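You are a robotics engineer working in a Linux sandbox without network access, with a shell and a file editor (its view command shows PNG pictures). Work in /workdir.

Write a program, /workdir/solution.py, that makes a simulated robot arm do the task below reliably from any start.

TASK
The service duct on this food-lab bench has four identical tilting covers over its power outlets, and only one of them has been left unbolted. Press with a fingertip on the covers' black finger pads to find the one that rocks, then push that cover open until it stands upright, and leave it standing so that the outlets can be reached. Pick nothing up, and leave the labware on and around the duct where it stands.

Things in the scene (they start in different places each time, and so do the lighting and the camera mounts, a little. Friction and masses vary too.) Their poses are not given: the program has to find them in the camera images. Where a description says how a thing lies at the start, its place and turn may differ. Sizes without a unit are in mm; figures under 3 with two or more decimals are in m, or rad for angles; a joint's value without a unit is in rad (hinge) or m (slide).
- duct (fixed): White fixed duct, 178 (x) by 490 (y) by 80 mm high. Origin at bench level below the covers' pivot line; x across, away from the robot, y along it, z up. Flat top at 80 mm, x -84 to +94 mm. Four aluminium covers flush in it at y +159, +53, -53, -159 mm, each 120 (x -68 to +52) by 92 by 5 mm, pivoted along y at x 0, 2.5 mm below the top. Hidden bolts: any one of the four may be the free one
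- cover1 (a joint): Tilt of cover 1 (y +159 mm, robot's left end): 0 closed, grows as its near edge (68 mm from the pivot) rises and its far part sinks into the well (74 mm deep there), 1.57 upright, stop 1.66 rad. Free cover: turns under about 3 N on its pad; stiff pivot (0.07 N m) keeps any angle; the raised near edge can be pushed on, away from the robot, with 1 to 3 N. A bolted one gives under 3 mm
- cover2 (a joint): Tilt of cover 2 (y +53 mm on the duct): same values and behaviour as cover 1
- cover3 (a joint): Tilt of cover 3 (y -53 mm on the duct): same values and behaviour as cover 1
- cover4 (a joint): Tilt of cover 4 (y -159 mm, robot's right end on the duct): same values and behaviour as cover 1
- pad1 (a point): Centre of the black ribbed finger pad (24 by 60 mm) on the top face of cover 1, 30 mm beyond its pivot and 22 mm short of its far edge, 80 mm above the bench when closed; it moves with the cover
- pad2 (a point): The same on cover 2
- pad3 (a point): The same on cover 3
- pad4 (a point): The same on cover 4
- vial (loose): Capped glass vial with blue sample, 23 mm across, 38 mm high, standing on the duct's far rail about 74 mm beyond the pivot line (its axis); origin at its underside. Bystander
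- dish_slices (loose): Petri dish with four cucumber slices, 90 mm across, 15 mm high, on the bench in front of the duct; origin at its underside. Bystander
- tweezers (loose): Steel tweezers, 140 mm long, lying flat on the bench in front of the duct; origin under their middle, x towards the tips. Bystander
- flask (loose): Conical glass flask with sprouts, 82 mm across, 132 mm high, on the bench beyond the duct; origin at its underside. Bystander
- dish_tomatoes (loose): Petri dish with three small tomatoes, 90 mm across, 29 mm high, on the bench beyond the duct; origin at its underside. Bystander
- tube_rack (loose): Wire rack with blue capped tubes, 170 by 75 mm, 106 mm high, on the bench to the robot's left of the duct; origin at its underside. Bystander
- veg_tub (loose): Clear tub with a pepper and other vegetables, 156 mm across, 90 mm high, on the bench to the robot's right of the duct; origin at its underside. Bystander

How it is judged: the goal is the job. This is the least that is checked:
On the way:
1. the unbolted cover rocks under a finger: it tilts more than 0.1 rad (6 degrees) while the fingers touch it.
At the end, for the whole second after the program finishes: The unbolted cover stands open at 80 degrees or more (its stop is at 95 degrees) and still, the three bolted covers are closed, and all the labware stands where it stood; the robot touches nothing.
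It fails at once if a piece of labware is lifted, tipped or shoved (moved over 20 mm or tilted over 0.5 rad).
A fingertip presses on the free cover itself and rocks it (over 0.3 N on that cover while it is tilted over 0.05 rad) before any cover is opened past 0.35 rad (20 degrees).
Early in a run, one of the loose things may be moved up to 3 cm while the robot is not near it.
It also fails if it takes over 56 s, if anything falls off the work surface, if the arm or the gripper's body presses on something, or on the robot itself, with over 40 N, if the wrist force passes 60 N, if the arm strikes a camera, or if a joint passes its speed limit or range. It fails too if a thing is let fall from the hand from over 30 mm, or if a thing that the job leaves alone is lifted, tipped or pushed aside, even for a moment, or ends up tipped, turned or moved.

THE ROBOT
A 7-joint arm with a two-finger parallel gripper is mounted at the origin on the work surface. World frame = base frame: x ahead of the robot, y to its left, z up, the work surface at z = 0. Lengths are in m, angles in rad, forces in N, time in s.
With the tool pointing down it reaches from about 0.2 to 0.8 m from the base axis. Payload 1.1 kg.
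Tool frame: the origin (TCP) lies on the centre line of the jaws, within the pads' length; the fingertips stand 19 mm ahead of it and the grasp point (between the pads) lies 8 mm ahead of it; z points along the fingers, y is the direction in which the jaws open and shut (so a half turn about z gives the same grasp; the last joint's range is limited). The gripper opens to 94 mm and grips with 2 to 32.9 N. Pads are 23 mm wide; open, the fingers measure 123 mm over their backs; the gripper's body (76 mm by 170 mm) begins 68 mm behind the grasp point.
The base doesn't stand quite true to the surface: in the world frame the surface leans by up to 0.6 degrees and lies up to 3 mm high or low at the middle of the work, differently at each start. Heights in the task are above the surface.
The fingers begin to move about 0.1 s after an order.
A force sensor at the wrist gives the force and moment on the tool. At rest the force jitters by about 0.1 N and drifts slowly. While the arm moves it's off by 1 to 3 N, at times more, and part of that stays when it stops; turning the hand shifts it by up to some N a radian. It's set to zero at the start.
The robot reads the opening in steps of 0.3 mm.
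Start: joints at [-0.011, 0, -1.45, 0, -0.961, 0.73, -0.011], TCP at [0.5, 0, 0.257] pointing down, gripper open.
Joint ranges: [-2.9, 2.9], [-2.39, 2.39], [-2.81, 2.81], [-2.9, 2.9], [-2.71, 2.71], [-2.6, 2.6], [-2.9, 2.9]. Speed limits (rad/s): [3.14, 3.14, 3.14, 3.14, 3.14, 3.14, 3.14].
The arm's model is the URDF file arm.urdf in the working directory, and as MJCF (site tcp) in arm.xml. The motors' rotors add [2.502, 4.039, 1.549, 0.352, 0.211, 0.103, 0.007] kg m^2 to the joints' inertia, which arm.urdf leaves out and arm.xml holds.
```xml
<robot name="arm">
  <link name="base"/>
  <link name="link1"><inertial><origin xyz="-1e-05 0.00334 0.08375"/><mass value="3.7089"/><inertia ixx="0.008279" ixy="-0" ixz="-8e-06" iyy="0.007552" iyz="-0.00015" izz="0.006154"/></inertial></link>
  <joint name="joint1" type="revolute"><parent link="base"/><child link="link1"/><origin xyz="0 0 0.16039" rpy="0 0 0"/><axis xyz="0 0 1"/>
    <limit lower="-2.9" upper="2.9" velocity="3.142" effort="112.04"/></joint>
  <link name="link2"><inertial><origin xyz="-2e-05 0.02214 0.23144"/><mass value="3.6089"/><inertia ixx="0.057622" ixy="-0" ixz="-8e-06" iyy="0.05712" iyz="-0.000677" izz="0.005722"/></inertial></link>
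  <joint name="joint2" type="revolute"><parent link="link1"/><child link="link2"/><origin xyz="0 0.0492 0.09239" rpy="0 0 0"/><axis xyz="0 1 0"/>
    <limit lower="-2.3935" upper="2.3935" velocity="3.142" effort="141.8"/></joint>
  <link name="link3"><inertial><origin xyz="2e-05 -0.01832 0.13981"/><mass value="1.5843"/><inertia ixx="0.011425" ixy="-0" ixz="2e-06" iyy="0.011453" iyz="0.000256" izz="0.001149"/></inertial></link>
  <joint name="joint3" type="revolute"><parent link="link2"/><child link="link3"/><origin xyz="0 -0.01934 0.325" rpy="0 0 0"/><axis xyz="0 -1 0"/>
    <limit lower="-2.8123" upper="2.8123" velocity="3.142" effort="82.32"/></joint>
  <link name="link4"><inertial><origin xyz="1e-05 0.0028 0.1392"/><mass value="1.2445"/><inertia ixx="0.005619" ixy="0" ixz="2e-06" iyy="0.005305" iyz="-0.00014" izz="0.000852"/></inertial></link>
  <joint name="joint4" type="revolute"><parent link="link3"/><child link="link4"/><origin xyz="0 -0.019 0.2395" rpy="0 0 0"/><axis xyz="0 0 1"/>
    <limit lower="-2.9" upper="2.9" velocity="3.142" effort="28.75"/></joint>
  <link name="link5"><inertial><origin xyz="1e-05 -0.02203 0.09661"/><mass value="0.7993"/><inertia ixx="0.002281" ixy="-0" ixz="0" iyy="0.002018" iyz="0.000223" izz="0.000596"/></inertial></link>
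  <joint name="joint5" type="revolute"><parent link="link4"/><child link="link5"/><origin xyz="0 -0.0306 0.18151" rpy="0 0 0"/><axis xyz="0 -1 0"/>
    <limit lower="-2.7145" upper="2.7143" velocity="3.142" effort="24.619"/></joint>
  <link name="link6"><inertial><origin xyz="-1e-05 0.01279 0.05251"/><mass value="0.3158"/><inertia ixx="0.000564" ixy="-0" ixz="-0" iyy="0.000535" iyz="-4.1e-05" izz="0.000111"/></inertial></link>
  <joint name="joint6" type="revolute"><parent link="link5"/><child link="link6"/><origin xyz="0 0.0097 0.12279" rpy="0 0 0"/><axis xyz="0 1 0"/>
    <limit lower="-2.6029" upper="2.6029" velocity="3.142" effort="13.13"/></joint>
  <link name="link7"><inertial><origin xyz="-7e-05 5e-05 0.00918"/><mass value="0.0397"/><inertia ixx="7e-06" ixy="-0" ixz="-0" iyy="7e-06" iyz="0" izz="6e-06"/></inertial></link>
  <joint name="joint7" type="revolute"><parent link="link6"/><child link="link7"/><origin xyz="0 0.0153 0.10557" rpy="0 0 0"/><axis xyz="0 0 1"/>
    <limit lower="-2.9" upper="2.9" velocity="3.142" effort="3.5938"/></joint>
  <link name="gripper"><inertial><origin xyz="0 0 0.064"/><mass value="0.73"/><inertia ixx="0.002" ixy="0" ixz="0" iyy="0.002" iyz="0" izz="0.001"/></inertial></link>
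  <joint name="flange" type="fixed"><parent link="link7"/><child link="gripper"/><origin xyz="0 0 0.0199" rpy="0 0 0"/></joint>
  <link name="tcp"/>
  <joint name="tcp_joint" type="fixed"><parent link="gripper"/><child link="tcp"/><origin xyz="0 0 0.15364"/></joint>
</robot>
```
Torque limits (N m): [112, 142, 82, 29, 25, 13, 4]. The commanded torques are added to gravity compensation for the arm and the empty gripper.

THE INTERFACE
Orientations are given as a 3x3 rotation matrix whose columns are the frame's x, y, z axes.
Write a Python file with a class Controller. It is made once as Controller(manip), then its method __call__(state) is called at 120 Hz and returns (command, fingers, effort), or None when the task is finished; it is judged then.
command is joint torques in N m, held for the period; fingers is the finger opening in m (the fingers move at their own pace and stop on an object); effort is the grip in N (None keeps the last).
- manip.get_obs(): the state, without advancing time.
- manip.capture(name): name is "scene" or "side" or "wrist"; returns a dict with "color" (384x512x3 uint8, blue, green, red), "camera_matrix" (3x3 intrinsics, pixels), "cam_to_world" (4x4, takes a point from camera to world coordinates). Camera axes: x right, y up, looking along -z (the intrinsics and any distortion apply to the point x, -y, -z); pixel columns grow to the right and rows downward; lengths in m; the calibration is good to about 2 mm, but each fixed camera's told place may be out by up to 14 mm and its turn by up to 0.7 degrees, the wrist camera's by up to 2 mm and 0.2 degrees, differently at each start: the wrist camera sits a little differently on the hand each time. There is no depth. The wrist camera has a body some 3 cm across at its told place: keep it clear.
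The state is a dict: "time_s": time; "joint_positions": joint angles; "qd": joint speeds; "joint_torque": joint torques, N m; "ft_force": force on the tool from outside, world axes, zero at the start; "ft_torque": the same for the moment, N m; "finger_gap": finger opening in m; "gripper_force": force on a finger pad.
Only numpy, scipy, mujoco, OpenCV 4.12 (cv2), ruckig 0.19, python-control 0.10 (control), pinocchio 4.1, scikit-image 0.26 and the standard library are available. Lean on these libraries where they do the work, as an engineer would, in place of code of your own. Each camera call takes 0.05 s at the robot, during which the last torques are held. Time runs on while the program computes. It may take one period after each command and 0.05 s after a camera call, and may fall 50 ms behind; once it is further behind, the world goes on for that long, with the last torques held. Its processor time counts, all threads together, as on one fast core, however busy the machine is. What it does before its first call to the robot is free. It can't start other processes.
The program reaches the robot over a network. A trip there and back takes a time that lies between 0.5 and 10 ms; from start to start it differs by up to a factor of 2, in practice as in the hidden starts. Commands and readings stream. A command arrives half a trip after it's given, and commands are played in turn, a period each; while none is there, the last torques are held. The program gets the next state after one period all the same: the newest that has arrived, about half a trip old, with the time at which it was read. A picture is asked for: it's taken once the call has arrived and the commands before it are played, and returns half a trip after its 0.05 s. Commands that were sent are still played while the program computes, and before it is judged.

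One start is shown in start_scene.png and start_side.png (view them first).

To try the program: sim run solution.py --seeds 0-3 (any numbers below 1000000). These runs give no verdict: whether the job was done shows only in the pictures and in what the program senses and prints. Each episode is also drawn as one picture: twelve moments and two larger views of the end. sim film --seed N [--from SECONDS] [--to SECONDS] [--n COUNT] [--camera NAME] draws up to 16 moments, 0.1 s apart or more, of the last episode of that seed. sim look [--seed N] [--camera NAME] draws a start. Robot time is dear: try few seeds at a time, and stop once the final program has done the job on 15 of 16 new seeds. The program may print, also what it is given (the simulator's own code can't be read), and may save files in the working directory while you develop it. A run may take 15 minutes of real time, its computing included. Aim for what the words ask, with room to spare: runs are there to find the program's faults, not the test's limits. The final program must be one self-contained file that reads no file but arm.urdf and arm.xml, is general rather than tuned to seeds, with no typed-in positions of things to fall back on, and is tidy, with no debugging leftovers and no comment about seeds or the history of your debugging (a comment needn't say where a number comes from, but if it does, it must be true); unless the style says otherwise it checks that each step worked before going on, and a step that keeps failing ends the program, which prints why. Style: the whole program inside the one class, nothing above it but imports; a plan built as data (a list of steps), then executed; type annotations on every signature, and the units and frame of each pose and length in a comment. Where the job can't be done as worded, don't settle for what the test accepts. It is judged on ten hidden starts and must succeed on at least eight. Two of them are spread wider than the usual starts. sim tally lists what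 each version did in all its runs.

View /workdir/start_scene.png

View /workdir/start_side.png

```bash
cd /workdir; ls -la; cat arm.xml; sim --help; sim run --help; sim look --help; sim film --help; nproc
```

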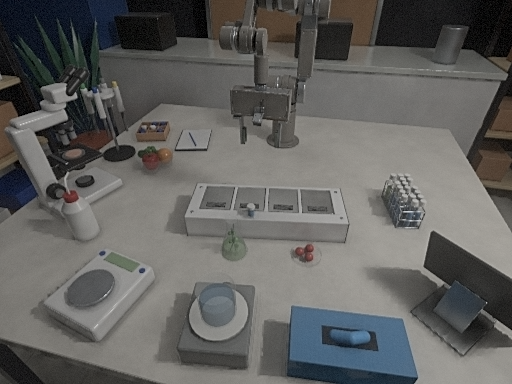

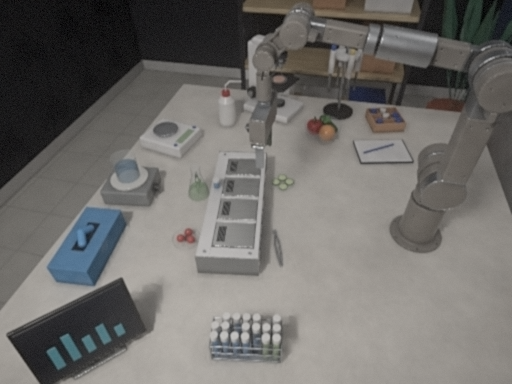

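```text
total 560
drwxr-xr-x  3 agent agent   4096 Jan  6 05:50 .
drwxr-xr-x 23 root  root    4096 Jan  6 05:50 ..
-rw-r--r--  1 agent agent   3451 Jan  1  1970 arm.urdf
-rw-r--r--  1 agent agent   2389 Jan  1  1970 arm.xml
drwxr-xr-x  2 agent agent   4096 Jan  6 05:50 pics
-rw-r--r--  1 agent agent 292513 Jan  1  1970 start_scene.png
-rw-r--r--  1 agent agent 256106 Jan  1  1970 start_side.png
<mujoco model="arm">
  <compiler angle="radian" eulerseq="XYZ"/>
  <worldbody>
    <body name="link1" pos="0 0 0.16039" euler="0 0 0">
      <joint name="joint1" axis="0 0 1" range="-2.9 2.9" armature="2.5"/>
      <inertial pos="-1e-05 0.00334 0.08375" mass="3.7089" fullinertia="0.008279 0.007552 0.006154 -0 -8e-06 -0.00015"/>
      <body name="link2" pos="0 0.0492 0.09239" euler="0 0 0">
        <joint name="joint2" axis="0 1 0" range="-2.3935 2.3935" armature="4.04"/>
        <inertial pos="-2e-05 0.02214 0.23144" mass="3.6089" fullinertia="0.057622 0.05712 0.005722 -0 -8e-06 -0.000677"/>
        <body name="link3" pos="0 -0.01934 0.325" euler="0 0 0">
          <joint name="joint3" axis="0 -1 0" range="-2.8123 2.8123" armature="1.55"/>
          <inertial pos="2e-05 -0.01832 0.13981" mass="1.5843" fullinertia="0.011425 0.011453 0.001149 -0 2e-06 0.000256"/>
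          <body name="link4" pos="0 -0.019 0.2395" euler="0 0 0">
            <joint name="joint4" axis="0 0 1" range="-2.9 2.9" armature="0.352"/>
            <inertial pos="1e-05 0.0028 0.1392" mass="1.2445" fullinertia="0.005619 0.005305 0.000852 0 2e-06 -0.00014"/>
            <body name="link5" pos="0 -0.0306 0.18151" euler="0 0 0">
              <joint name="joint5" axis="0 -1 0" range="-2.7145 2.7143" armature="0.211"/>
              <inertial pos="1e-05 -0.02203 0.09661" mass="0.7993" fullinertia="0.002281 0.002018 0.000596 -0 0 0.000223"/>
              <body name="link6" pos="0 0.0097 0.12279" euler="0 0 0">
                <joint name="joint6" axis="0 1 0" range="-2.6029 2.6029" armature="0.103"/>
                <inertial pos="-1e-05 0.01279 0.05251" mass="0.3158" fullinertia="0.000564 0.000535 0.000111 -0 -0 -4.1e-05"/>
                <body name="link7" pos="0 0.0153 0.10557" euler="0 0 0">
                  <joint name="joint7" axis="0 0 1" range="-2.9 2.9" armature="0.00653"/>
                  <inertial pos="-7e-05 5e-05 0.00918" mass="0.0397" fullinertia="7e-06 7e-06 6e-06 -0 -0 0"/>
                  <body name="gripper" pos="0 0 0.0199" euler="0 0 0">
                    <inertial pos="0 0 0.064" mass="0.73" diaginertia="0.002 0.002 0.001"/>
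                    <site name="tcp" pos="0 0 0.15364"/>
                  </body>
                </body>
              </body>
            </body>
          </body>
        </body>
      </body>
    </body>
  </worldbody>
</mujoco>usage: sim [-h] {run,look,film,tally} ...

positional arguments:
  {run,look,film,tally}

options:
  -h, --help            show this help message and exit
usage: sim run [-h] [--seeds SEEDS] [--film] program

positional arguments:
  program

options:
  -h, --help     show this help message and exit
  --seeds SEEDS
  --film
usage: sim look [-h] [--seed SEED] [--camera CAMERA]

options:
  -h, --help       show this help message and exit
  --seed SEED
  --camera CAMERA
usage: sim film [-h] [--seed SEED] [--from START] [--to STOP] [--n N]
                [--camera CAMERA]

options:
  -h, --help       show this help message and exit
  --seed SEED
  --from START
  --to STOP
  --n N
  --camera CAMERA
4
```

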